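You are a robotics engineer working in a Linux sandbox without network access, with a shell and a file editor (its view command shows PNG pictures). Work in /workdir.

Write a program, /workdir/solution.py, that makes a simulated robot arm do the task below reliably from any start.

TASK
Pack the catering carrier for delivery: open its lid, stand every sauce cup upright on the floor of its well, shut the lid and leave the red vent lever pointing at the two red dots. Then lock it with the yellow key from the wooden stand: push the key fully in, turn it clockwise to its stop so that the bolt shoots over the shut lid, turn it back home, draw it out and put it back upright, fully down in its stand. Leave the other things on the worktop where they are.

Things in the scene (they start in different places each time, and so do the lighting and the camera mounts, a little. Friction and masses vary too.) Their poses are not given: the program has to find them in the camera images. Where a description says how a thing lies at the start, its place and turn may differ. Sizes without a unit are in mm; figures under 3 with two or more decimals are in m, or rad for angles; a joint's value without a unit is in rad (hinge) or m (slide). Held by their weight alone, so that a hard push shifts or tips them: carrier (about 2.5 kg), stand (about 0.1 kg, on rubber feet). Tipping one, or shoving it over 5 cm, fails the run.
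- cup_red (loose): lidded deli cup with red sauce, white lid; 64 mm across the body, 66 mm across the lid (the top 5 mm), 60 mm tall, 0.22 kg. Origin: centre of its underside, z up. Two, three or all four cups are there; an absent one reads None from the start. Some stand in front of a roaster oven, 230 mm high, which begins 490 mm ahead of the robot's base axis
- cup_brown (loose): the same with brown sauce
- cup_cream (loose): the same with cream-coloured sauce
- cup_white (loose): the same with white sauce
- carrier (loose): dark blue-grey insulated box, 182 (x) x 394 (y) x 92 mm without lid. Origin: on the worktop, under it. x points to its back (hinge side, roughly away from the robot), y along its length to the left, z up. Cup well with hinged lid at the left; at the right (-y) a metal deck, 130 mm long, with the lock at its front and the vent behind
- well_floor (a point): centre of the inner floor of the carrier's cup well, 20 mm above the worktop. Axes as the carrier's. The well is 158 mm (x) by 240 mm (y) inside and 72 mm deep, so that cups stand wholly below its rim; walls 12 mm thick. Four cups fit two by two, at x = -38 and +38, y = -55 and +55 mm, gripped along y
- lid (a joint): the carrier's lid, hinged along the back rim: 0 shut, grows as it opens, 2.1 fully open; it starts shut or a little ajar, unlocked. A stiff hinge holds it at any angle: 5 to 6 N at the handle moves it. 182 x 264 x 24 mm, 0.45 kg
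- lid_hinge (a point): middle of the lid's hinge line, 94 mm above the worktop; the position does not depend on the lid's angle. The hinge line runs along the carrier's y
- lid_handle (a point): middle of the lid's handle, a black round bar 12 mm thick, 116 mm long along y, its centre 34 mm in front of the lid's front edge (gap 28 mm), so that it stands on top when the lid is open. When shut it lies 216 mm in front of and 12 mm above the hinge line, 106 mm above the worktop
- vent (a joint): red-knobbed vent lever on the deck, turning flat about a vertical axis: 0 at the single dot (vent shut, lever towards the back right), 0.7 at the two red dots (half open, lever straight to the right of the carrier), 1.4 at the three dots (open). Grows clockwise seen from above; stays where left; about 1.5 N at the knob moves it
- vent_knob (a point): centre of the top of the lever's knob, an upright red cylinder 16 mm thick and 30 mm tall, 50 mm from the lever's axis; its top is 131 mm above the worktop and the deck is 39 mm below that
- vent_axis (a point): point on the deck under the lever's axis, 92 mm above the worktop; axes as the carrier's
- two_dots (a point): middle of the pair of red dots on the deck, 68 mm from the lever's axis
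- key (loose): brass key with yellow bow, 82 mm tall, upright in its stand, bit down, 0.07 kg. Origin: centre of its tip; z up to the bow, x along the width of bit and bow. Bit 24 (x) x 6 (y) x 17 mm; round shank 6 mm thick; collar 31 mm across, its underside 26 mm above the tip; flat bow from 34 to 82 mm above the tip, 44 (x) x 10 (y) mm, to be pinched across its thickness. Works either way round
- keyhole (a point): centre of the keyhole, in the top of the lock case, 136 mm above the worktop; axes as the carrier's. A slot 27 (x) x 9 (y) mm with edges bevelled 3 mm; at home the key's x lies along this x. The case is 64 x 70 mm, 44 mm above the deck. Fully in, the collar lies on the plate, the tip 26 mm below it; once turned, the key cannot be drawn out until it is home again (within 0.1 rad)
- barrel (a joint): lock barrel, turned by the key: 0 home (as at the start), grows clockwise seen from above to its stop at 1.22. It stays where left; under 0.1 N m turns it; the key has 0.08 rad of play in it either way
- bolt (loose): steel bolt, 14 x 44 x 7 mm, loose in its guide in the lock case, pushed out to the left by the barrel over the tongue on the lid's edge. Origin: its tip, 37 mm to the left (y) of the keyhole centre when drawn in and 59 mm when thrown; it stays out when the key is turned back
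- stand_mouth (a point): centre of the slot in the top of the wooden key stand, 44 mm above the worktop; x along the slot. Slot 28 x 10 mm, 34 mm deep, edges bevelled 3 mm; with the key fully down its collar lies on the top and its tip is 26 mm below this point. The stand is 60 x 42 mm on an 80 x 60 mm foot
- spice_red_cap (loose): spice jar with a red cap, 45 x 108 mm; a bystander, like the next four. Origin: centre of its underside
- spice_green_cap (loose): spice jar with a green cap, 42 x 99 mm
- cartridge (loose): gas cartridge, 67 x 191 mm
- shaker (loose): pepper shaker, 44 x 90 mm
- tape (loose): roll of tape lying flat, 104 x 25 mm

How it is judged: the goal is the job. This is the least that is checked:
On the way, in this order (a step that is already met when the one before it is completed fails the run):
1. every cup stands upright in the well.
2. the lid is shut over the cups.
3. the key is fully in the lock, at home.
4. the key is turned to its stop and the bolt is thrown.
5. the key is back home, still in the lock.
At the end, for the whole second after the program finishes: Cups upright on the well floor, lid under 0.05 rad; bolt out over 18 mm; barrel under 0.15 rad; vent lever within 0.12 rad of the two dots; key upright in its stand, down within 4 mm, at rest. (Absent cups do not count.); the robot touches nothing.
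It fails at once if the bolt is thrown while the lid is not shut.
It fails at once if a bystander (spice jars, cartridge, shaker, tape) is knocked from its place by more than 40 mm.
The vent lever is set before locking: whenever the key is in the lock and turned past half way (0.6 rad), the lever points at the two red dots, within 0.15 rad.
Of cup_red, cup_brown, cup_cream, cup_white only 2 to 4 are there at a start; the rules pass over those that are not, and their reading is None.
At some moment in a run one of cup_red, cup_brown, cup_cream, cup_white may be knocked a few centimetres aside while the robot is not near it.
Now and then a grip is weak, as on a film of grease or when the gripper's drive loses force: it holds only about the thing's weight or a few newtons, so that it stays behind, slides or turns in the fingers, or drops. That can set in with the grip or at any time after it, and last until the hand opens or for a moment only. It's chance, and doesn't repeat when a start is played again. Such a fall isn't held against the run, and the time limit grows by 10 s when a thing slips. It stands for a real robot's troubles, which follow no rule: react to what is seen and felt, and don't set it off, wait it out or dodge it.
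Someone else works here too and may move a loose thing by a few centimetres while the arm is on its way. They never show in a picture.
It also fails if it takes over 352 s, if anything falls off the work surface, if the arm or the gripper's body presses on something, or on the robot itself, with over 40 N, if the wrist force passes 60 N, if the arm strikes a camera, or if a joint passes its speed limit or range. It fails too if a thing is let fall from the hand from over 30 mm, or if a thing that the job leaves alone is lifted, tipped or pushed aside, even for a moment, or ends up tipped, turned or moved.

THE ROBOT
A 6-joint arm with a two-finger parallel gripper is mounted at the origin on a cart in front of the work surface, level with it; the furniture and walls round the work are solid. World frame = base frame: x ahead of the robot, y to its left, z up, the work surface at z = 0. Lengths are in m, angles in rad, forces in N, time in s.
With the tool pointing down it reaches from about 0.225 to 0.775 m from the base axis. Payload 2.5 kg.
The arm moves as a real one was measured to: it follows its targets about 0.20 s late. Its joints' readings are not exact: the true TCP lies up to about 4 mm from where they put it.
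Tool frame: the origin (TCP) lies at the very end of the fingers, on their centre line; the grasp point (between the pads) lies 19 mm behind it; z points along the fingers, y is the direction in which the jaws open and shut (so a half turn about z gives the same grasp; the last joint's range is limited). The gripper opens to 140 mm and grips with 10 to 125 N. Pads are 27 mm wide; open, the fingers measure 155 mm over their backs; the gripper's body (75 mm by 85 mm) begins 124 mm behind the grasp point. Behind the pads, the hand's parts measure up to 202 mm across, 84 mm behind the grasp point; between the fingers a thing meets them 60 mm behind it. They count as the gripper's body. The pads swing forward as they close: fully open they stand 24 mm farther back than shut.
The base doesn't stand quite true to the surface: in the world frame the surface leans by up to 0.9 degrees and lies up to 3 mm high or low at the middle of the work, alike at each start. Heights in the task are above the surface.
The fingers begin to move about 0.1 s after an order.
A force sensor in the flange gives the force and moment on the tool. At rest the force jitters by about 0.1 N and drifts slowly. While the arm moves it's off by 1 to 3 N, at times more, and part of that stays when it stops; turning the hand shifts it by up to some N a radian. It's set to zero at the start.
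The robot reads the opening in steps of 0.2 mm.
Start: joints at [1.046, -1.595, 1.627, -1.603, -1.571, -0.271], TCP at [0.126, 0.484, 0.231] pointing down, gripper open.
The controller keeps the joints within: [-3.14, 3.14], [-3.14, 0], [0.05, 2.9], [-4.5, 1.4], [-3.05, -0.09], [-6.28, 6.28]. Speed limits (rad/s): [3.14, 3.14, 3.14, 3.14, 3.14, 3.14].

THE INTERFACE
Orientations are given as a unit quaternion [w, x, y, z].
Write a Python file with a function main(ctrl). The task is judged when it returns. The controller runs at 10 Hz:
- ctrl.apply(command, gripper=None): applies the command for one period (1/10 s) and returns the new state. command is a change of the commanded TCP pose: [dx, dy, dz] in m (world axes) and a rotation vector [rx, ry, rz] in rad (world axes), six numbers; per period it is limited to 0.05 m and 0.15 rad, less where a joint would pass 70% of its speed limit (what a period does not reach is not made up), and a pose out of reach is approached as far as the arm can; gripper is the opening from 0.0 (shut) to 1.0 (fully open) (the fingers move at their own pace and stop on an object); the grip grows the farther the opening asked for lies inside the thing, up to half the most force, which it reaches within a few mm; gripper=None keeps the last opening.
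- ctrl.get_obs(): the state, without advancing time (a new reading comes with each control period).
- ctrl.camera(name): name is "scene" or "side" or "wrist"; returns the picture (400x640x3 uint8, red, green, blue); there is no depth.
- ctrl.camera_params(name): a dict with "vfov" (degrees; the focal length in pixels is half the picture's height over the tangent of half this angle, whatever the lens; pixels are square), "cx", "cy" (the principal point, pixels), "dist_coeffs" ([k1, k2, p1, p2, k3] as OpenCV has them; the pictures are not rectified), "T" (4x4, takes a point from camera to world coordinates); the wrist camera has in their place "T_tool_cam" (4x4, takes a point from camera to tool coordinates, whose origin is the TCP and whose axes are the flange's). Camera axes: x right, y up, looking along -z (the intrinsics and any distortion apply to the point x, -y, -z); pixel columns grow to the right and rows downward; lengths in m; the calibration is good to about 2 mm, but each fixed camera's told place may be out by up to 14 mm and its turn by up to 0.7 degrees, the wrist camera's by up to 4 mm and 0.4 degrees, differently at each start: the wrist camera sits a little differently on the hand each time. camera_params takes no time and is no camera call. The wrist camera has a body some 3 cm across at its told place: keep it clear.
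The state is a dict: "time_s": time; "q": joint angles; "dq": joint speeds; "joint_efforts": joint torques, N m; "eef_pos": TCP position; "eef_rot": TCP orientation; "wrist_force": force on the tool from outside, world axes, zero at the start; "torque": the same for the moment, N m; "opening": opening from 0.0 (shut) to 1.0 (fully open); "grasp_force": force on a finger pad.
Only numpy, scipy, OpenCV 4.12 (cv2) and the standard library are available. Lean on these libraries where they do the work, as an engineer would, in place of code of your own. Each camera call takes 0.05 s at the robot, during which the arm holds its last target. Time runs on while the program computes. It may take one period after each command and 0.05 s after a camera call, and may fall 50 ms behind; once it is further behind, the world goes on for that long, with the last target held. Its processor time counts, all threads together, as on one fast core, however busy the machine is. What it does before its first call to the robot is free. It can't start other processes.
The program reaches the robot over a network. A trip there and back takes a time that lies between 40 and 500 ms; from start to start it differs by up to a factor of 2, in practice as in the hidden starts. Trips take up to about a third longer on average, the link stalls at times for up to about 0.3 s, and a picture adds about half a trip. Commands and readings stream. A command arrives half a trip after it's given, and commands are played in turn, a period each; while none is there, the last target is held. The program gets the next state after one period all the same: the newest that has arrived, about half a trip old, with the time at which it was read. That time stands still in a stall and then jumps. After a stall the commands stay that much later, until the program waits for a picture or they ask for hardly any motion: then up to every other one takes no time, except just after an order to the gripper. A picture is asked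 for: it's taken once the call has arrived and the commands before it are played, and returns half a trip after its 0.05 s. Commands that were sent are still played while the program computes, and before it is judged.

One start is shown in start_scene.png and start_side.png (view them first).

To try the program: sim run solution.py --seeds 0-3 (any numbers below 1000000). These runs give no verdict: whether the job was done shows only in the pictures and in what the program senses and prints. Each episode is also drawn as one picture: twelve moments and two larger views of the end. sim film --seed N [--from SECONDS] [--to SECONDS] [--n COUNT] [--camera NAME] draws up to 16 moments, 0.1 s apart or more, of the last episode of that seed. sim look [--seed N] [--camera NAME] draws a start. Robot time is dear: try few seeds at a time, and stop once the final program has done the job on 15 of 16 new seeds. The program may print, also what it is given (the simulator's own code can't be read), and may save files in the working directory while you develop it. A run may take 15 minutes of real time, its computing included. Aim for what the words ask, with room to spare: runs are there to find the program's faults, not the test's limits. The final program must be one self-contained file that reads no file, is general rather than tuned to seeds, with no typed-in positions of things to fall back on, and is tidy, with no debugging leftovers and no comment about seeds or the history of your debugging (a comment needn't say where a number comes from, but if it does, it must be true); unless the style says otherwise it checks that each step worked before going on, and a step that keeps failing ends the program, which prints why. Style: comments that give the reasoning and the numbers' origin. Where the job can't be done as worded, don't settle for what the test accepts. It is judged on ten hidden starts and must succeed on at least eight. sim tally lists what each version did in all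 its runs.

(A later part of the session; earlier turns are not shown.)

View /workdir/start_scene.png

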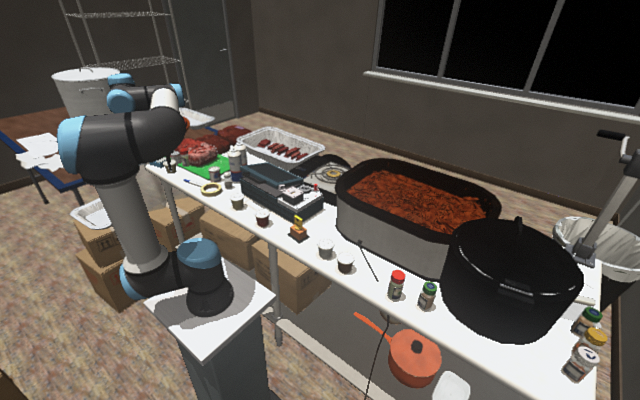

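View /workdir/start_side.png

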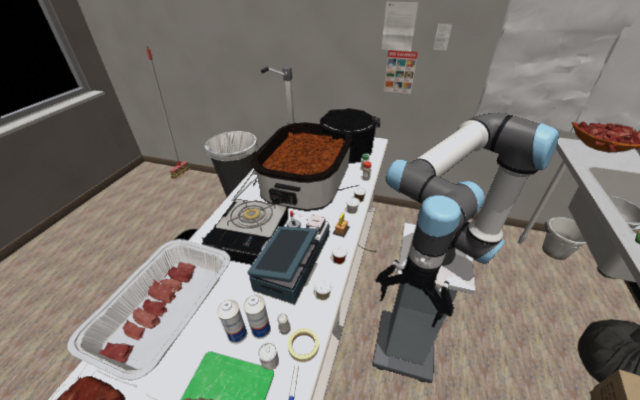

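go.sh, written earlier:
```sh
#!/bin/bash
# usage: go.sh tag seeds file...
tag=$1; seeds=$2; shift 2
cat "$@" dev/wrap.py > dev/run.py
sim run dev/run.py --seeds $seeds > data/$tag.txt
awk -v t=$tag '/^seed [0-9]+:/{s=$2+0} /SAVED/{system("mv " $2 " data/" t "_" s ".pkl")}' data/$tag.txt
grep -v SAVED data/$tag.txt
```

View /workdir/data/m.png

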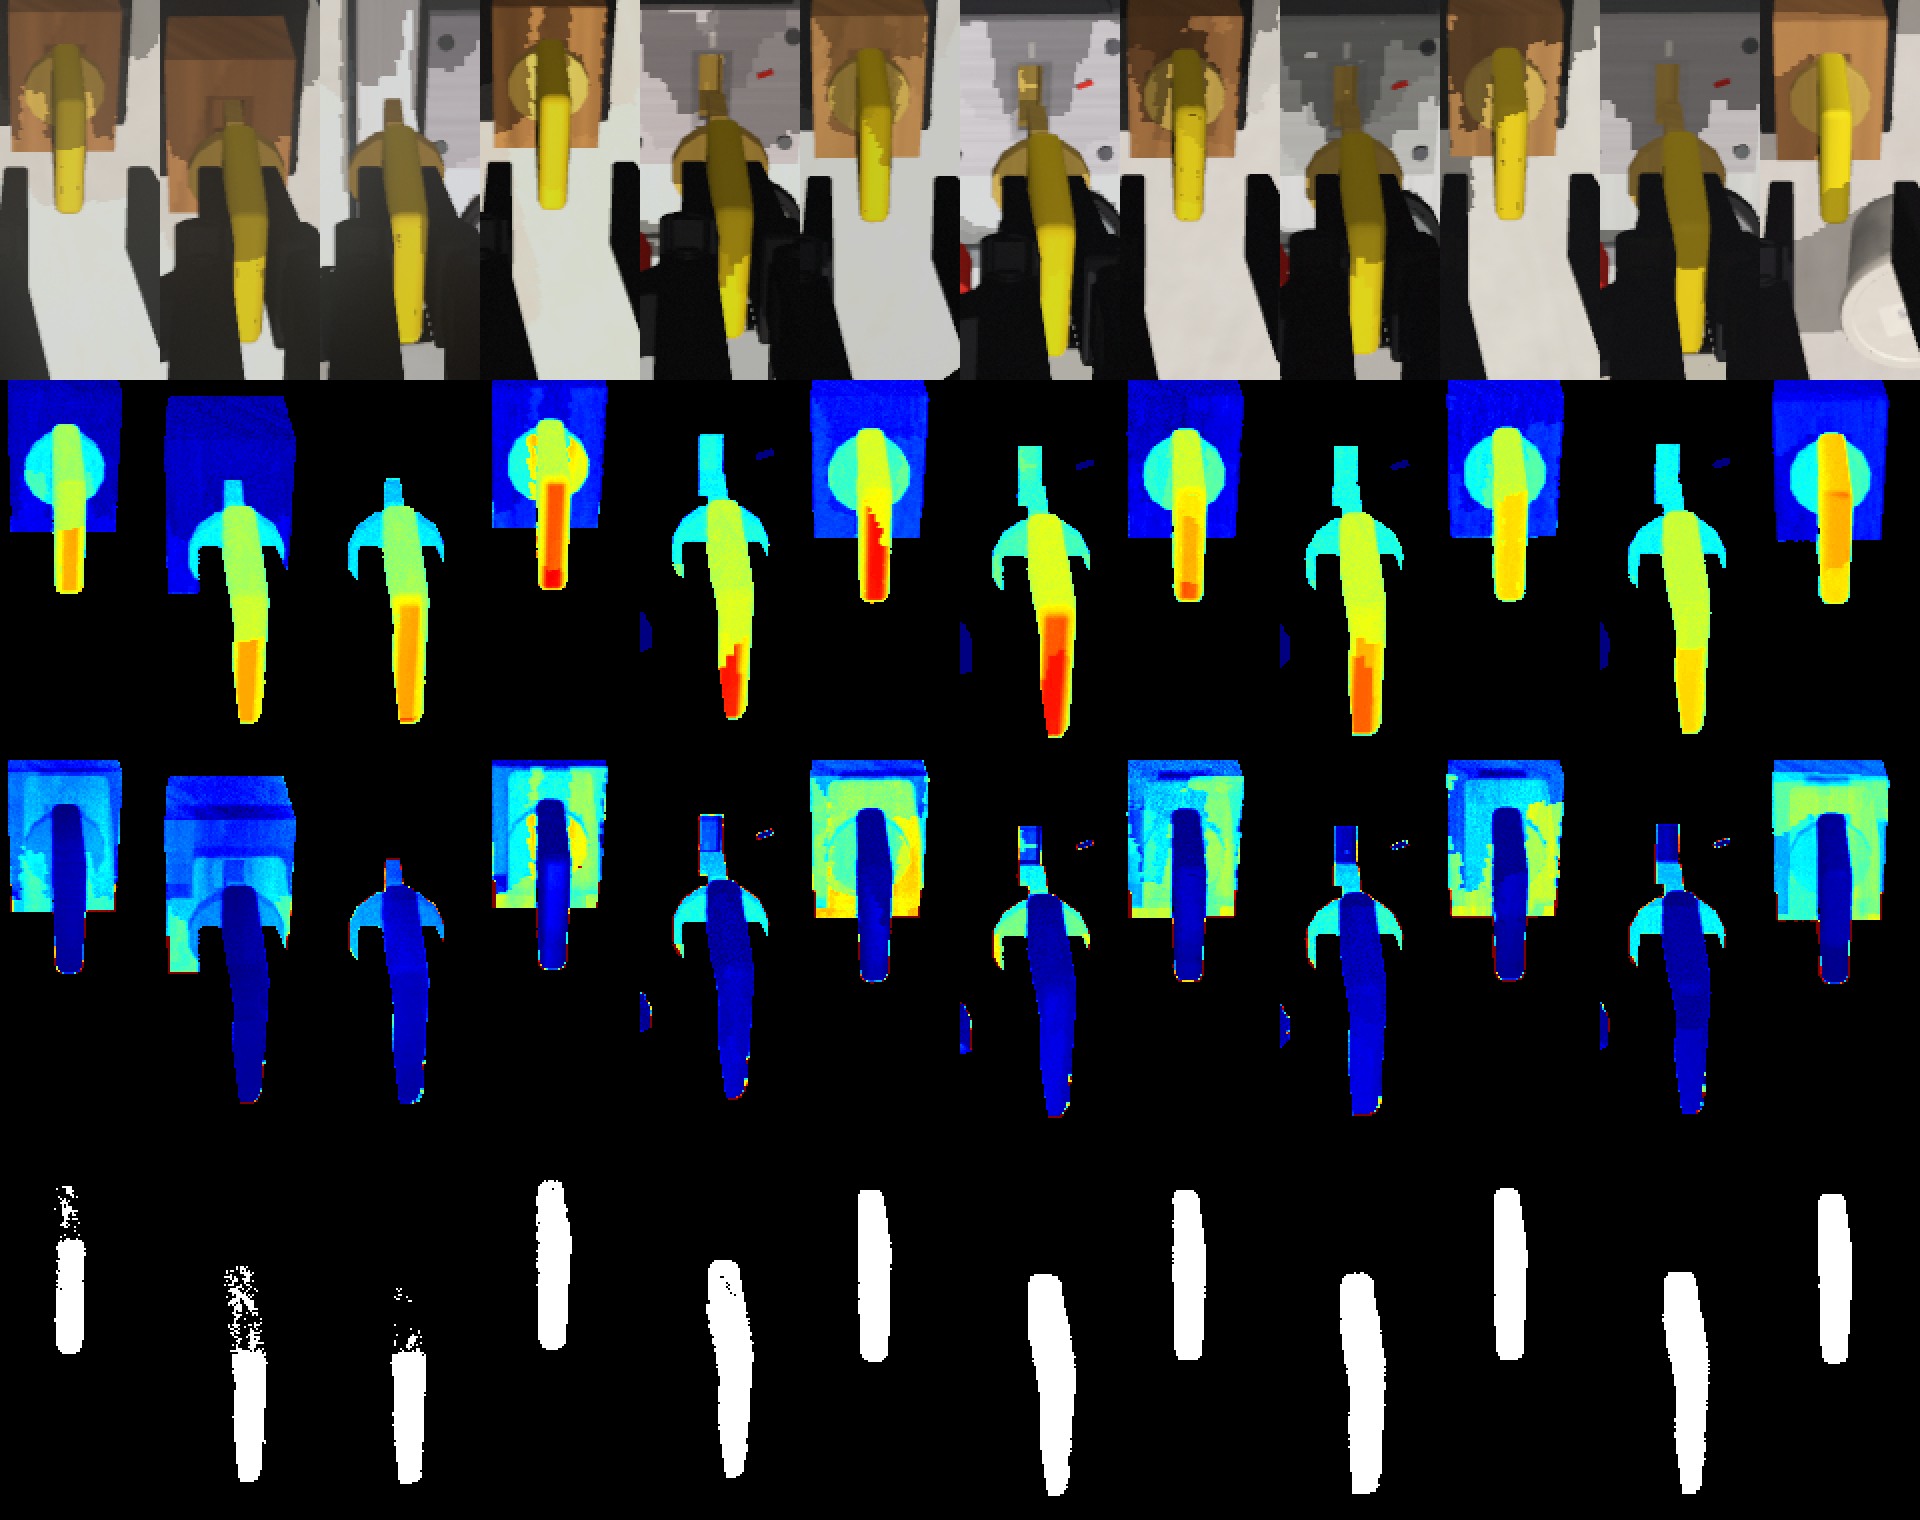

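```bash
cd /workdir; cat data/[cd].txt | grep 'DBG cup' | awk '{print $(NF-1),$NF}' | sort | uniq -c | head -14; grep -h 'DBG cup' data/[cd].txt | tr -d '[]' | awk '($3<8&&$3>-8&&$4<8&&$4>-8){printf "%s %s %s; ",$3,$4,$6}'; grep -h True data/[cd].txt | head -3
PYTHONPATH=dev python3 - <<'E'
from ed import *
between("    def mask(self","def peak(",'''    def mask(self, colour):
        """Colours are told mainly by hue, which neither shadow nor glare changes."""
        if colour == "black":
            return (self.clear.max(axis=2) < 56).astype(np.uint8)
        r, g, b = cv2.split(self.image.astype(np.float32))
        chroma = np.maximum(r - b, 1)
        hue = (g - b) / chroma  # red 0, wood 0.5, brass 0.67, the key's yellow over 0.75
        if colour == "red":
            found = (np.abs(hue) < 0.15) & (chroma > 40)
        elif colour == "yellow":
            # Lit brass has this hue as well, but holds more blue than the bow beside it.
            pale = (b - cv2.erode(cv2.blur(b, (3, 3)), np.ones((41, 41), np.uint8))) / chroma
            found = (hue > 0.71) & (pale < np.where(hue > 0.76, 0.4, 0.17))
        else:  # "wood" takes in brass, and both take in yellow
            vivid = self.clear[..., 2] < 0.62 * self.clear[..., 0]
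            found = vivid & (hue > {"wood": 0.25, "brass": 0.58}[colour])
        return (found & (chroma > 25) & (hue < 1.2)).astype(np.uint8)


''')
rep("np.ones((141, 141), np.uint8)","np.ones((101, 101), np.uint8)")
rep('warm = view.mask("warm")','wood = view.mask("wood")')
rep("warm.astype(np.float32)","wood.astype(np.float32)")
rep("edge_distance(warm))","edge_distance(wood))")
rep("edge_distance(warm | view","edge_distance(wood | view")
rep('warm = edge_distance(view.mask("warm"))','brass = edge_distance(view.mask("brass"))')
rep("(COLLAR, warm), (BIT, warm)","(COLLAR, brass), (BIT, brass)")
rep("share > 0.6 and np.hypot","share > 0.5 and np.hypot")
between("    def track_key(","    def push_key_in(",'''    def track_key(self, view):
        """Measure how the key sits in the hand, if it has shifted."""
        if not self.arm.holding:
            raise Failure("the key fell from the hand")
        if not key_in_place(view, view.tool @ np.linalg.inv(self.key_grasp)):
            self.say("the key has shifted in the hand")
            key = fit_held_key(view, view.tool @ np.linalg.inv(self.KEY_GRASP))
            if key is not None:
                self.key_grasp = np.linalg.inv(key) @ view.tool

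''')
# lid
rep('''    def swing_lid(self, goal):
''','''    def swing_lid(self, goal):
        """Lead the lid by its handle to the angle `goal`. Returns the angle then seen, or None."""
''')
rep("abs(angle - self.lid) > 0.04","abs(angle - self.lid) > 0.07")
rep('''is not where it was")
            return
''','''is not where it was")
            return None
''')
between("        arm.move(arm.target @ pose(-0.05 * Z))","    # ---- cups",'''        arm.move(arm.target @ pose(-0.035 * Z), speed=0.1)
        angle = find_lid(arm.look(), self.carrier)
        arm.move(arm.target @ pose(-0.04 * Z))
        return angle

    def set_lid(self, goal, tolerance):
        for _ in range(self.TRIES):
            self.inspect_lid()
            angle = self.swing_lid(goal)
            if angle is not None and abs(angle - goal) < tolerance:
                self.say(f"lid at {abs(angle):.2f} rad")
                return
        raise Failure(f"the lid does not go to {goal} rad")

''')
# roaster, zone, bystanders
rep("ROASTER = ((490, -700, 0), (900, -40, 235))  # in the world, squared off at its left end\n","")
rep("def apart_from(",'''def roaster_clearance(points):
    """The roaster is a fixture: 230 mm high, from x = 490 mm on, its left end at y = -40 mm.

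    Its corner looks about 160 mm in radius; 100 mm errs on the safe side.
    """
    x, y, z = points.T
    beside = np.hypot(np.maximum(0.59 - x, 0), np.maximum(y + 0.14, 0)) - 0.1
    return np.maximum(beside, z - 0.235).min()


def apart_from(''')
rep("box_clearance(points, np.eye(4), *ROASTER),","roaster_clearance(points),")
rep("np.array([0.44, y, 0]), 0.11, 0.21","np.array([0.47, y, 0]), 0.14, 0.21")
rep('''            room = min(self.room(self.on_cup(cup, *choice), others), 15 * MM)
            return room - 2 * MM * abs(choice[0] - np.pi) - 5 * MM * choice[1]
''','''            tool = self.on_cup(cup, *choice)
            # The bystanders are not measured: reach as little as can be past the strip's ends.
            fingers = to_world(tool, [65 * MM * Y, -65 * MM * Y])
            overreach = max(np.abs(fingers[:, 1] - 0.03).max() - 0.42, 0)
            return (min(self.room(tool, others), 15 * MM) - 0.3 * overreach
                    - 2 * MM * abs(choice[0] - np.pi) - 5 * MM * choice[1])
''')
rep("        self.travel(above, cup[2] + 0.145)\n","        self.travel(above, 0.24 if cup[0] > x + 0.02 else cup[2] + 0.145)  # over the roaster\n")
between("        start = to_local(self.carrier, arm.target[:3, 3])","        for _ in range(self.TRIES):\n            view = arm.look()\n            if not arm.holding",'''        # The hand turns only once it is away from the roaster.
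        route, here = [], arm.target[:3, 3]
        if not self.in_carrier(here):
            front = over(-0.145, max(to_local(self.carrier, here)[1], -0.24), self.CARRY)
            route = [shifted(arm.target, front[:3, 3] - here), over(-0.145, slot[1], self.CARRY)]
        arm.move(*route, over(*slot[:2], self.CARRY), speed=0.22)
''')
rep("[goal] * 10","[goal] * 15")
rep("angle < stop + 0.2:","angle < stop + 0.25:")
save()
E
sed -i "s/^for tag,A in .*/for tag,A in (('c_1',(0,)),('d_4',(0,.15)),('d_5',(0,.3)),('d_6',(0,))):/; s/z>.34/z>.33/; s/np.array(\[.44,v.tool\[1,3\],0\]),.05/np.array([.47,v.tool[1,3],0]),.14/" dev/t7.py; python3 dev/t7.py | sed -E 's/([0-9]\.[0-9]{3})[0-9]+/\1/g; s/ False//g'
```

```text
      1 0.58 False
      1 0.63 True
      2 0.64 False
      1 0.65 False
      3 0.66 False
      3 0.67 False
      5 0.68 False
      8 0.69 False
     12 0.7 False
      6 0.71 False
      9 0.72 False
      5 0.73 False
     10 0.74 False
     10 0.75 False
-0.6 0.5 0.81; 0.8 0.5 0.8; -0.7 0.4 0.75; 0.6 0.6 0.82; 0.2 0.8 0.74; 0.5 0.7 0.74; -0.7 0.2 0.71; -0.6 0.1 0.72; -0.2 -0.9 0.68; -0.2 -0.3 0.71; -0.1 -0.7 0.67; -0.7 -0. 0.73; -1.9 -0.1 0.76; 0. 0. 0.83; 0.2 -0.2 0.82; 1.8 -0. 0.83; 0.5 0. 0.82; -2. -0.3 0.84; 0.1 -0.7 0.85; -0.7 -0.6 0.84; 0.7 0.1 0.78; 1. -0.3 0.82; -0.9 0.5 0.74; -0.1 -0.5 0.84; 0.2 0.2 0.81; 0. -0.1 0.76; -0.6 0.4 0.78; 0.7 -0.1 0.85; -1.9 0.1 0.79; 0.6 -0.2 0.84; -2.1 -0.9 0.71; 1.9 -0.4 0.8; 1.3 -0. 0.78; 3.9 -0.2 0.86; -0.6 -0.7 0.77; 0.6 -0. 0.77; -0.4 -0.4 0.71; -0.3 -0.2 0.75; -1.7 0.1 0.74; -1.9 0.1 0.72; -0.5 0.8 0.78; -0.6 0.6 0.79;     DBG cup [394.5 520.9   0. ] 0.63 True
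DBG calib [  1.    3.6  -0.1   1.8   2.   -6.   -0.6  -0.4   2.4   0.9  -8.7 -12.8  -5.3] 0.198
===== c_1 0
16 8  lid 0.005 3.43 2.53 1.79 
19  lid 0.005 2.48 1.70 1.08 
30 8  lid 1.895 3.47 2.50 1.89 
32  cup [411.7 162.9   0. ] 0.77  cup [404.7 264.2   0. ] 0.7 
34  cup [ 412.7 -145.4    0. ] 0.77  cup [413.1 159.7   0. ] 0.68  stand [434.5 -43.2   1.1] 1.504 0.847 0.925 
36  cup [ 413.  -147.7    0. ] 0.72  cup [ 425.7 -276.6    0. ] 0.7 
DBG calib [ -1.9   0.6  -0.8   1.1   1.5  -5.7  -8.9   3.1  -0.4   0.9  -5.2 -10.4  -6.8] 0.256
===== d_4 0
16 8  lid 0.170 2.89 2.27 1.43 
19  lid 0.135 2.70 1.79 1.35 
32 8  lid 1.885 3.67 2.98 2.47 
34  cup [416.2 330.2   0. ] 0.78  cup [393.3 195.3   0. ] 0.73 
36  cup [ 443.8 -184.1    0. ] 0.7  cup [521.6 -35.7   0. ] 0.69  cup [395.6 190.3   0. ] 0.69  stand [441.1  -4.2   0.9] 1.359 0.879 0.987 
39  cup [ 443.2 -185.9    0. ] 0.66 
51  well [-1.1  0.4] 0.75 
70  well [-0.8  0.4] 0.712 
87  well [-4.6  7.7] 0.112 
91  well [-0.6  0.6] 0.575 
121  well [-1.   0.2] 0.65 
131  cup [549.9 247.3   0. ] 0.87  cup [558.6 362.2   0. ] 0.82 
133  stand [441.1  -4.2   0.9] 1.358 0.877 0.987 
139 8  lid 1.885 3.69 3.00 2.43 
142  lid 1.910 3.58 2.11 1.98 
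156 8  lid -0.010 2.72 2.43 1.85 
158  vent 0.247 0.687 
167  vent 0.679 0.637 
171  key [-0.1  1.2 24.9] 0.925 
176  key [ 0.2  1.3 25.6] 0.925 
180  key [-0.1  1.2 24.7] 0.912 
184  key [ 0.1  1.2 25.5] 0.912 
190  in place 0.892 0.937 
194  in place 0.892 0.931 
196  in place 0.892 0.429 
===== d_4 0.15
16 8  lid 0.170 2.93 2.37 1.42 
19  lid 0.135 2.73 1.82 1.32 
32 8  lid 1.885 3.47 2.82 2.42 
34  cup [416.1 330.3   0. ] 0.77  cup [393.4 195.2   0. ] 0.71 
36  cup [521.6 -35.6   0. ] 0.67  cup [395.6 190.3   0. ] 0.67  cup [ 443.7 -184.1    0. ] 0.67  stand [441.1  -4.2   0.9] 1.358 0.877 0.987 
39  cup [ 443.3 -186.     0. ] 0.66 
51  well [-1.1  0.3] 0.687 
70  well [-0.8  0.4] 0.712 
87  well [-17.8  20.5] 0.075 
91  well [0.2 0.4] 0.612 
121  well [-0.8  0.2] 0.637 
131  cup [549.9 247.3   0. ] 0.85  cup [558.6 362.3   0. ] 0.8 
133  stand [441.1  -4.2   0.9] 1.359 0.877 0.987 
139 8  lid 1.885 3.49 2.83 2.38 
142  lid 1.905 3.42 2.08 1.94 
156 8  lid -0.010 2.84 2.54 1.83 
158  vent 0.249 0.637 
167  vent 0.683 0.637 
171  key [-0.1  1.2 28.1] 0.775 
176  key [-0.1  1.2 28.4] 0.812 
180  key [-0.1  1.2 27.6] 0.85 
184  key [-0.1  1.2 30. ] 0.875 
190  in place 0.892 0.937 
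194  in place 0.892 0.931 
196  in place 0.892 0.429 
DBG calib [ -3.7  -0.5  -0.1   0.2   1.4   0.4  -5.6   5.   -1.7   0.7  -5.7 -10.5  -5. ] 0.127
===== d_5 0
16 8  lid 0.230 3.30 2.21 1.42 
19  lid 0.230 2.96 2.27 1.68 
31 8  lid 1.880 4.35 3.50 2.29 
33  cup [419.2 309.5   0. ] 0.78  cup [414.3 184.3   0. ] 0.74 
35  cup [ 410.8 -164.2    0. ] 0.77  cup [414.3 183.6   0. ] 0.66  stand [424.4  -3.8   0.7] 1.277 0.908 0.987 
38  cup [ 413.9 -165.7    0. ] 0.79 
50  well [-1.   0.7] 0.625 
68  well [-1.   0.3] 0.675 
89  well [0.8 0.7] 0.512 
99  cup [545.1 257.1   0. ] 0.87 
101  stand [424.5  -3.8   0.7] 1.277 0.909 0.987 
106 8  lid 1.885 4.48 3.58 2.38 
109  lid 1.910 3.96 2.51 2.19 
123 8  lid -0.005 2.61 2.50 1.73 
126  vent 0.123 0.812 
134  vent 0.673 0.762 
138  key [-0.5  1.1 23.1] 0.85 
144  in place 1.069 1.034 
148  in place 1.069 1.034 
155  in place 1.079 1.034 
168  in place 1.069 0.530 
172  in place 1.069 1.034 
178  in place 1.013 1.034 
180  key [ 0.8  0.  21.7] 0.775 
===== d_5 0.3
16 8  lid 0.230 3.33 2.24 1.37 
19  lid 0.230 2.96 2.19 1.50 
31 8  lid 1.880 3.90 3.09 2.17 
33  cup [418.9 309.6   0. ] 0.75  cup [414.4 184.3   0. ] 0.71 
35  cup [ 410.9 -164.2    0. ] 0.73  cup [414.3 183.6   0. ] 0.59  stand [424.5  -3.8   0.7] 1.277 0.914 0.981 
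38  cup [ 413.8 -165.6    0. ] 0.76 
50  well [-1.   0.7] 0.662 
68  well [-0.9  0.3] 0.687 
89  well [0.8 0.6] 0.537 
99  cup [545.1 257.1   0. ] 0.82 
101  stand [424.6  -3.9   0.7] 1.277 0.915 0.981 
106 8  lid 1.885 4.00 3.18 2.24 
109  lid 1.910 3.56 2.27 2.01 
123 8  lid -0.005 2.70 2.53 1.66 
126  vent 0.123 0.75 
134  vent 0.675 0.687 
138  key [-0.6  1.2 23. ] 0.85 
144  in place 1.069 1.034 
148  in place 1.069 1.034 
155  in place 1.247 0.970 
168  in place 1.069 0.530 
172  in place 1.069 1.034 
178  in place 1.079 1.034 
180  key [ 0.5  0.1 22.4] 0.787 
DBG calib [ -0.7  -0.5   3.    2.5   1.5  -7.1  -3.4   0.1  -1.5   0.7  -8.3 -10.7  -5.4] 0.184
===== d_6 0
17 8  lid 0.085 2.84 2.27 1.60 
20  lid 0.085 2.63 1.87 1.33 
34 8  lid 1.900 4.52 3.57 2.65 
36  cup [395.  181.4   0. ] 0.77  cup [390.8 301.2   0. ] 0.76 
38  cup [ 407.7 -147.1    0. ] 0.69  cup [396.5 175.2   0. ] 0.69  stand [436.4  -6.3   1.2] 1.864 0.869 0.993 
40  cup [ 405.8 -148.9    0. ] 0.74  cup [ 406.9 -256.8    0. ] 0.72 
53  well [-1.1  0.3] 0.725 
72  well [-0.9  0.5] 0.675 
92  well [-0.6  0.3] 0.537 
115  well [-0.7  0.2] 0.625 
128  cup [605.9 243.1   0. ] 0.89  cup [598.6 358.7   0. ] 0.86  cup [521.9 353.1   0. ] 0.85  cup [527.2 238.    0. ] 0.85 
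130  stand [436.4  -6.3   1.2] 1.863 0.868 0.993 
136 8  lid 1.900 4.49 3.52 2.53 
139  lid 1.915 3.80 2.01 1.99 
153 8  lid -0.000 3.30 2.53 1.87 
156  vent 0.022 0.8 
165  vent 0.671 0.812 
169  key [ 0.4  1.  23.7] 0.875 
175  in place 1.116 1.295 
179  in place 1.119 1.296 
186  in place 1.116 0.816 
199  in place 1.116 0.264 
202  in place 1.116 1.295 
210  in place 1.116 1.295 
212  key [ 0.1 -0.2 15.7] 0.85
```

```bash
cd /workdir; PYTHONPATH=dev python3 - <<'E'
from ed import *
between("    def cup_in_place(","    def place_cup(",'''    def cup_shift(self, view, lean):
        """How far the held cup's lid appears from where it was gripped: 0.4 of its slide."""
        cup = view.tool @ np.linalg.inv(self.on_cup(self.table[:3, 3], np.pi, lean)) @ self.table
        seen = find_cups(view, cup, np.zeros(3), 8 * MM, 8 * MM)
        return np.linalg.norm(seen[0] - cup[:3, 3]) if seen and self.arm.holding else np.inf

''')
rep("if self.cup_in_place(arm.look(), lean):","if self.cup_shift(arm.look(), lean) < 5 * MM:")
rep("            speed = 0.07 if self.cup_in_place(view, lean) else 0.02  # a slid cup lands early\n","            # A cup that has slid lands early, so it is lowered slowly all the way.\n            speed = 0.07 if self.cup_shift(view, lean) < 2.5 * MM else 0.02\n")
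save()
E
cat > dev/inj.py <<'E'

import collections
N = collections.Counter(); ST = {'cond': None, 'left': 0, 'w': 0}
_step = Arm.step
def step(self, T):
    if ST['cond'] and ST['cond'](self): ST['cond'] = None; ST['left'] = ST['n']; print('INJECT', self.obs['time_s'])
    j = self.jaws
    if ST['left']: ST['left'] -= 1; self.jaws = ST['w']
    _step(self, T); self.jaws = j
Arm.step = step
def hook(name, fn):
    old = getattr(Job, name)
    def new(self, *a):
        N[name] += 1; a = fn(self, N[name], *a) or a
        return old(self, *a)
    setattr(Job, name, new)
def pc(J, n, lean, slot):
    loc = lambda a: to_local(J.carrier, a.target[:3, 3])
    if n == 1: ST.update(cond=lambda a: loc(a)[0] > -0.02, n=4, w=.068)
    if n == 3: ST.update(cond=lambda a: loc(a)[0] > -0.142 and abs(loc(a)[1] - slot[1]) < .02, n=4, w=.068)
hook('place_cup', pc)
def sl(J, n, goal):
    if n == 1: ST.update(cond=lambda a: a.holding and a.target[2, 3] > .22, n=12, w=.13)
hook('swing_lid', sl)
def dk(J, n):
    if n in (1, 3): ST.update(cond=lambda a: True, n=24, w=.011)
hook('draw_key', dk)
hook('push_key_in', lambda J, n, seat: (seat @ pose(.007 * X),) if n in (1, 3) else None)
E
dev/go.sh e 8-9 solution.py dev/inj.py| grep -v -e 'DBG cup' -e 'DBG carrier moved' -e 'DBG stand' -e 'DBG grip' -e 'DBG well'| sed -E 's/([0-9]\.[0-9]{4})[0-9]+/\1/g; s/np.float64//g'
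```

```text
seed 8: ran (109.02 s, 1.18 s of it while the program computed)
  peaks (forces smoothed over 0.04 s; joint_speed as a share of its limit): {'wrist_N': 9.42, 'joint_speed': 0.48}; upsets: ['cup_cream knocked at 16.1 s', 'cup_red was moved 16 mm at 70.5 s']
  printed:
    DBG calib [  0.4   2.3   0.6   1.    4.8   0.3  -2.   -0.3  -0.1   0.7  -6.7 -13.
       0. ] 0.1740
      12.8 s  carrier found, camera calibrated
    DBG lid 0.140 3.12 2.27 1.43
    DBG lid 0.130 2.89 2.14 1.19
    INJECT 23.225
      23.6 s  the lid does not follow the hand
    DBG lid 0.785 2.97 1.72 1.59
    DBG lid 0.785 2.21 2.09 1.63
    DBG lid 0.785 2.90 1.99 1.71
    DBG lid 1.905 3.97 2.51 2.11
      42.2 s  lid at 1.90 rad
    DBG grasp ((3.9269), 0) 0.0134
    INJECT 61.025
      62.5 s  the cup fell from the hand
      64.1 s  cups in the well: 0
    DBG grasp ((1.9634), 0.15) 0.0118
    DBG placed -0.0001
      85.0 s  cups in the well: 1
    DBG grasp ((3.1415), 0) 0.015
    INJECT 97.7083
      99.7 s  the cup fell from the hand
     101.2 s  cups in the well: 1
     107.6 s  giving up: a cup stands neither in the well nor on the worktop
seed 9: ran (206.97 s, 3.35 s of it while the program computed)
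  peaks (forces smoothed over 0.04 s; joint_speed as a share of its limit): {'wrist_N': 22.74, 'joint_speed': 0.48}; upsets: ['cup_white knocked at 40.6 s', 'cup_brown was moved 22 mm at 67.1 s']
  printed:
    DBG calib [ -0.2  -0.1   2.2  -3.7   5.1  -3.3  -4.1   2.2  -2.8   0.3  -6.6 -10.6
      -3. ] 0.1731
      13.2 s  carrier found, camera calibrated
    DBG lid 0.285 3.69 2.25 1.43
    DBG lid 0.280 3.26 2.04 1.50
    INJECT 23.7167
      24.2 s  the lid does not follow the hand
    DBG lid 0.795 2.80 1.72 1.29
    DBG lid 0.830 2.02 1.76 1.20
    DBG lid 0.795 2.84 2.05 1.29
    DBG lid 1.910 2.59 1.87 1.87
      43.7 s  lid at 1.91 rad
    DBG grasp ((3.1415), 0) 0.015
    INJECT 62.025
      63.4 s  the cup fell from the hand
      65.0 s  cups in the well: 1
    DBG grasp ((3.1415), 0) 0.015
    DBG placed 0.0001
      86.9 s  cups in the well: 2
    DBG grasp ((3.1415), 0) 0.015
    INJECT 100.0833
     101.9 s  the cup fell from the hand
     103.7 s  cups in the well: 2
     205.5 s  giving up: a cup stands neither in the well nor on the worktop
seed 8 drawn, picture: /workdir/pics/film_20_8.png
seed 9 drawn, picture: /workdir/pics/film_20_9.png
2 run
```

```bash
cd /workdir; python3 dev/show.py e_8 44 64 85 101 103 105; cp data/m.png data/a.png; python3 dev/show.py e_9 65 103.7 106 112 114 116; python3 -c "
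import cv2,numpy as np;cv2.imwrite('data/m.png',np.vstack([cv2.imread('data/a.png'),cv2.imread('data/m.png')]))"; grep -A14 '103.7 s' data/e.txt
```

View /workdir/data/m.png

```text
     103.7 s  cups in the well: 2
    DBG cup [601.9 391.5   0. ] 0.86 False
    DBG cup [561.9 284.2   0. ] 0.85 False
    DBG cup [419.3 431.    0. ] 0.52 False
    DBG stand [4.256e+02 5.470e+01 2.000e-01] 1.817 0.9051935076713562 0.85625
    DBG cup [393.3 552.8   0. ] 0.68 True
    DBG cup [602.  391.1   0. ] 0.88 False
    DBG cup [562.  284.1   0. ] 0.86 False
    DBG cup [426.4 433.3   0. ] 0.51 False
    DBG stand [4.257e+02 5.470e+01 2.000e-01] 1.818 0.9076178073883057 0.85625
    DBG cup [393.7 553.    0. ] 0.68 True
    DBG cup [602.  391.2   0. ] 0.87 False
    DBG cup [562.  284.1   0. ] 0.86 False
    DBG cup [422.2 431.7   0. ] 0.51 False
    DBG stand [4.257e+02 5.470e+01 2.000e-01] 1.818 0.9084456562995911 0.85625
```

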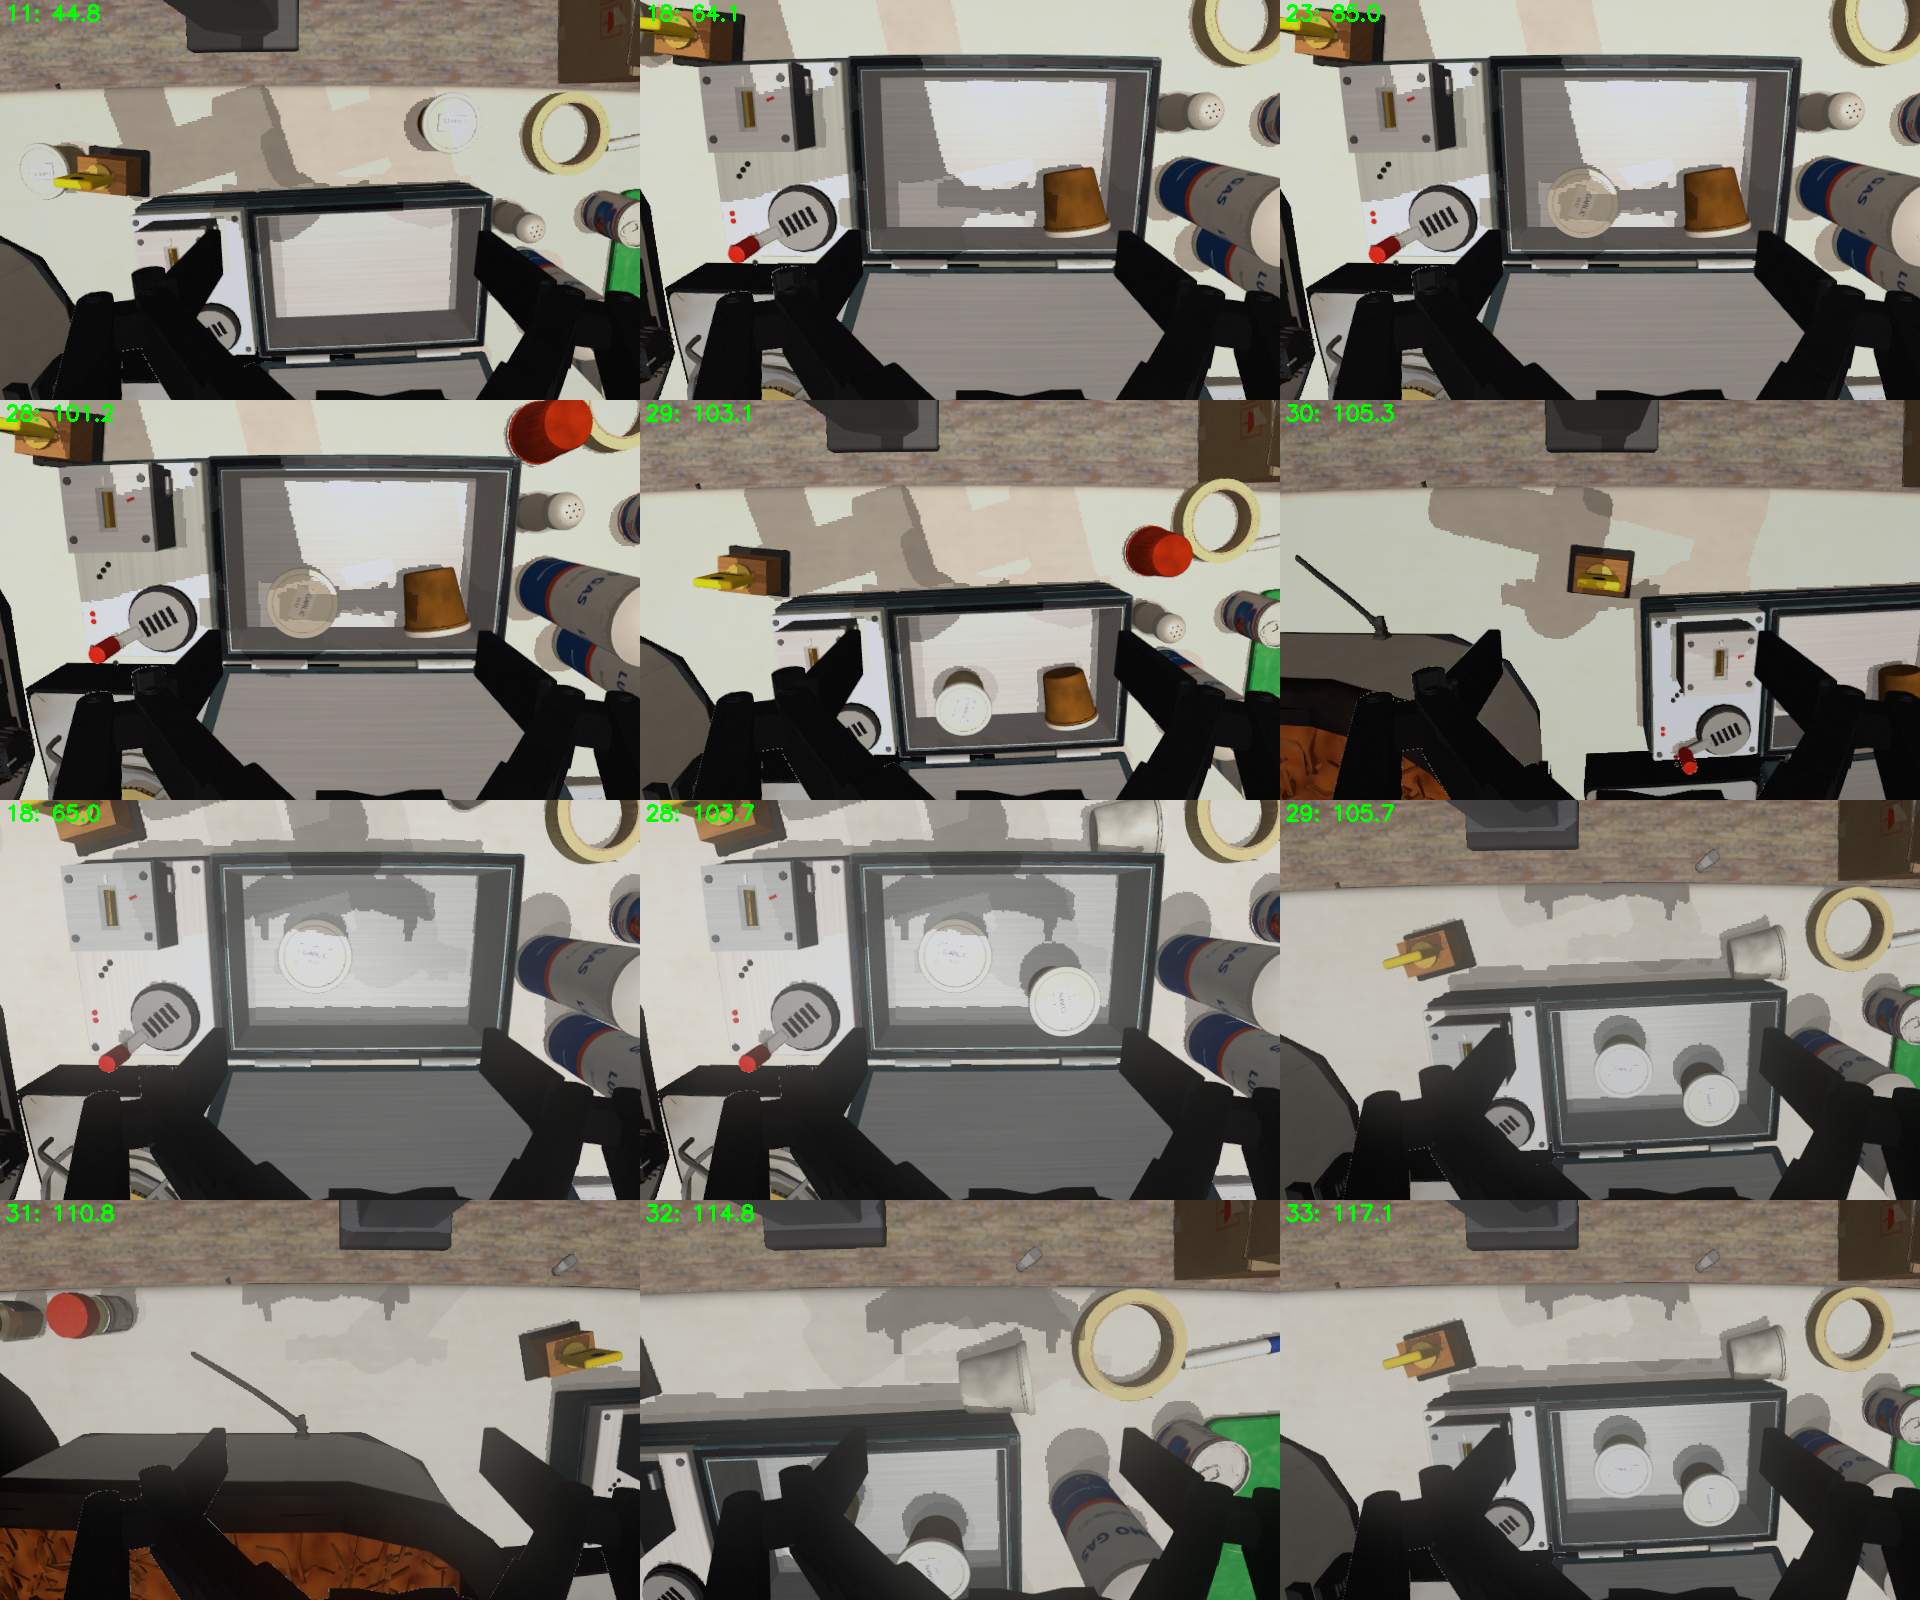

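```bash
cd /workdir; sed -n '/^seed 9:/,/103.7 s/p' data/e.txt | grep -e 'DBG cup' | awk '{printf "%s ",$(NF-1)}'; sed -n '/^seed 9:/,/103.7 s/p' data/e.txt | grep -e 'DBG well' -e 'not seen'
PYTHONPATH=dev python3 - <<'E'
from ed import *
rep("    CARRY = 140 * MM  # a carried cup's underside: even a slid cup clears the key (100 mm)\n",
"    # A cup that falls far bounces and tips, so its underside is carried just clear of the\n    # well's rim (92 mm) and of the key in its stand (100 mm).\n    OVER_RIM, OVER_KEY = 108 * MM, 120 * MM\n")
rep("arm.move(shifted(grasp, (self.CARRY - cup[2]) * Z), speed=0.15)","arm.move(shifted(grasp, 20 * MM * Z), speed=0.08)")
between("        # Along the front of the carrier and","        for _ in range(self.TRIES):\n            view = arm.look()\n            if not arm.holding",'''        start, route = to_local(self.carrier, arm.target[:3, 3]), []
        height = self.OVER_KEY if start[1] < -0.02 else self.OVER_RIM
        arm.move(shifted(arm.target, (over(*start[:2], height)[2, 3] - arm.target[2, 3]) * Z),
                 speed=0.15)
        if start[1] < -0.02:  # round the front of the lock, turning once clear of the roaster
            front = over(-0.145, max(start[1], -0.24), height)
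            route = [shifted(arm.target, front[:3, 3] - arm.target[:3, 3]),
                     over(-0.145, -0.02, height)]
        above = over(*slot[:2], self.OVER_RIM)
        if not route:  # turn first, or a finger could sweep through the lock
            route = [shifted(above, arm.target[:3, 3] - above[:3, 3])]
        arm.move(*route, above, speed=0.25)
''')
rep("self.travel(over(*slot[:2], self.CARRY), 0.22)","self.travel(over(*slot[:2], self.OVER_RIM), 0.24)")
rep("arm.move(over(*slot[:2], self.CARRY), speed=0.1)","arm.move(over(*slot[:2], self.OVER_RIM), speed=0.1)")
rep('''        if not route:  # turn first, or a finger could sweep through the lock
            route = [shifted(above, arm.target[:3, 3] - above[:3, 3])]
        arm.move(*route, above, speed=0.25)
''','''        arm.move(*route, over(*slot[:2], self.OVER_RIM), speed=0.25)
''')
rep("        above = over(*slot[:2], self.OVER_RIM)\n","")
rep("pose((-0.03, offset, -0.04)), 0.2)","pose((-0.03, offset, -0.04)), 0.23)")
rep('''        for offset in (0.0, -0.04, 0.03):
            arm.move(self.carrier @ hand((-0.11, offset, 0.345), lean=0.5))''','''        for x, y, lean in ((-0.11, 0, 0.5), (-0.05, -0.03, 0.25), (-0.11, -0.05, 0.5)):
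            arm.move(self.carrier @ hand((x, y, 0.345), lean=lean))''')
rep("        if best < 0.5:\n","        if best < 0.53:\n")
rep('''        count, packed = len(self.cups), []
        for _ in range(12):
            if not self.cups:
                self.survey()
                if not self.cups:
                    break
''','''        count, packed, surveys = len(self.cups), [], 1
        for _ in range(14):
            if not self.cups and surveys < self.TRIES:  # one may have been knocked out of sight
                self.survey()
                surveys += 1
            if not self.cups:
                break
''')
save()
E
python3 - <<'E'
s=open('/workdir/dev/inj.py').read()
s=s.replace("if n == 1: ST.update(cond=lambda a: loc(a)[0] > -0.02, n=4, w=.068)","if n == 1: ST.update(cond=lambda a: loc(a)[0] > -0.03, n=4, w=.068)").replace("if n == 3: ST.update(cond=lambda a: loc","if n == 99: ST.update(cond=lambda a: loc").replace("hook('swing_lid', sl)","")
open('/workdir/dev/inj.py','w').write(s)
E
dev/go.sh f 8-9 solution.py dev/inj.py| grep -v -e 'DBG cup' -e 'DBG carrier moved' -e 'DBG grip' | sed -E 's/([0-9]\.[0-9]{4})[0-9]+/\1/g; s/np.float64//g'
```

```text
0.81 0.76 0.75 0.73 0.79 0.82 0.81 0.75 0.82 0.79 0.79 0.77 0.89 0.85 0.76 0.8 0.77 0.77 0.86 0.76     DBG well [-1.   0.1] 0.6875
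seed 8: ran (208.97 s, 1.88 s of it while the program computed)
  peaks (forces smoothed over 0.04 s; joint_speed as a share of its limit): {'wrist_N': 32.33, 'joint_speed': 0.48}; upsets: ['cup_cream knocked at 16.1 s', 'cup_red was moved 16 mm at 58.4 s']
  printed:
    DBG calib [  0.5   2.3   0.7   1.1   4.8   0.1  -1.8  -0.3  -0.1   0.7  -6.7 -13.
      -0.2] 0.1729
      12.9 s  carrier found, camera calibrated
    DBG lid 0.140 3.12 2.27 1.42
    DBG lid 0.130 2.86 2.12 1.15
    DBG lid 1.910 3.98 2.43 2.08
      30.5 s  lid at 1.91 rad
    DBG stand [4.493e+02 1.000e-01 7.000e-01] 1.463 0.8507 0.9375
    DBG grasp ((3.9269), 0) 0.0134
    INJECT 48.8333
      50.2 s  the cup fell from the hand
      52.0 s  cups in the well: 1
    DBG stand [449.9   3.4   0.7] 1.462 0.7529 0.6375
    DBG grasp ((1.9634), 0.15) 0.0118
    DBG well [-1.   0.6] 0.575
    DBG placed -0.0001
      72.5 s  cups in the well: 2
    DBG grasp ((3.1415), 0) 0.015
    DBG well [-0.7  0.5] 0.525
    DBG placed -0.0010
      93.5 s  cups in the well: 3
    DBG stand [4.494e+02 2.000e-01 7.000e-01] 1.463 0.8482 0.9812
    DBG lid 1.900 4.54 3.65 2.48
    DBG lid 1.910 3.99 2.51 2.07
    DBG lid -0.005 2.50 1.82 1.24
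     118.7 s  lid at 0.01 rad
    DBG vent 0.2607 0.975
    DBG vent 0.6744 1.0
     129.5 s  vent at 0.67 rad
    DBG stand [449.3   0.    0.7] 1.462 0.9107 0.9312
    DBG key [-1.4  1.  29.3] 0.9625
    INJECT 136.2
    DBG in place -5.2537 22.9238
     139.1 s  the key did not come along
    DBG stand [4.493e+02 3.000e-01 7.000e-01] 1.462 0.9102 0.95
    DBG key [-2.  -1.  28.8] 0.975
    DBG in place 0.5588 0.1732
    DBG in place 0.6053 0.1732
    DBG lock [-0.0275 -0.2492  0.0011]
    DBG inserted [-2.0309e-01  2.5528e-02  2.5741e+01] [-2.0479e-01 -1.0781e-01  2.3418e+00  1.3362e-02
     -3.3761e-01 -7.8574e-04]
     156.7 s  the key did not go in
    DBG in place 0.6053 0.1732
    DBG lock [-0.0472 -0.0217  -0.0004]
    DBG inserted [-0.0826  0.0265 -0.0729] [-0.0296 -0.2557  0.9233  0.0011  -0.1537  0.0064]
    DBG in place 0.9386 0.1732
     165.8 s  key in the lock
    DBG turned 1.4000 1.3575 0.2512 0.0
     175.2 s  bolt thrown, key back home
    INJECT 175.15
    DBG in place -5.2911 22.4590
     178.0 s  the key did not come along
    DBG key [-1.3 -0.1 13.9] 0.8875
    DBG in place -0.2720 0.2737
    DBG in place -0.2720 1.0237
    DBG stand [ 4.485e+02 -2.000e-01  7.000e-01] 1.467 0.7323 0.7937
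    DBG inserted [-0.0966 -0.3413 25.9826] [ 0.4298 -0.1402  3.6799 -0.4161  -0.1874  0.0437]
     195.4 s  the key did not go in
    DBG in place -0.2720 1.0237
    DBG stand [ 4.484e+02 -2.000e-01  7.000e-01] 1.467 0.7321 0.7937
    DBG inserted [-0.0528   -0.1845  0.2334] [ 0.3376 -0.2031   1.7863 -0.1697 -0.0925  0.0164]
    DBG in place 0.1684 1.0237
    DBG key [ 0.6 -0.3 17.8] 0.9
     207.5 s  key back in its stand
     207.5 s  done
seed 9: stopped at 88.54 s: the force at the wrist passed 60 N (88.54 s, 1.22 s of it while the program computed)
  peaks (forces smoothed over 0.04 s; joint_speed as a share of its limit): {'wrist_N': 60.61, 'joint_speed': 0.48}; upsets: ['cup_white knocked at 40.6 s', 'cup_brown was moved 22 mm at 55.5 s']
  printed:
    DBG calib [-0.4 -0.3  2.3 -3.1  4.7 -3.5 -4.6  2.1 -2.7  0.4 -6.2 -9.6 -3.1] 0.1872
      13.2 s  carrier found, camera calibrated
    DBG lid 0.285 3.74 2.21 1.47
    DBG lid 0.280 3.29 2.06 1.53
    DBG lid 1.915 2.52 1.89 1.89
      31.7 s  lid at 1.91 rad
    DBG stand [4.256e+02 5.470e+01 3.000e-01] 1.818 0.9041 0.8562
    DBG grasp ((3.1415), 0) 0.015
    INJECT 50.2333
      51.7 s  the cup fell from the hand
      53.4 s  cups in the well: 0
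    DBG stand [4.265e+02 5.470e+01 3.000e-01] 1.767 0.8219 0.375
    DBG grasp ((3.1415), 0) 0.015
      62.6 s  the cup slipped as it was lifted
    DBG grasp ((3.1415), 0) 0.015
    DBG well [-1.2  0. ] 0.6125
    DBG placed 0.0483
      85.3 s  the cup caught on something
    DBG well [-1.3  0.1] 0.6125
seed 8 drawn, picture: /workdir/pics/film_22_8.png
seed 9 drawn, picture: /workdir/pics/film_22_9.png
2 run
```

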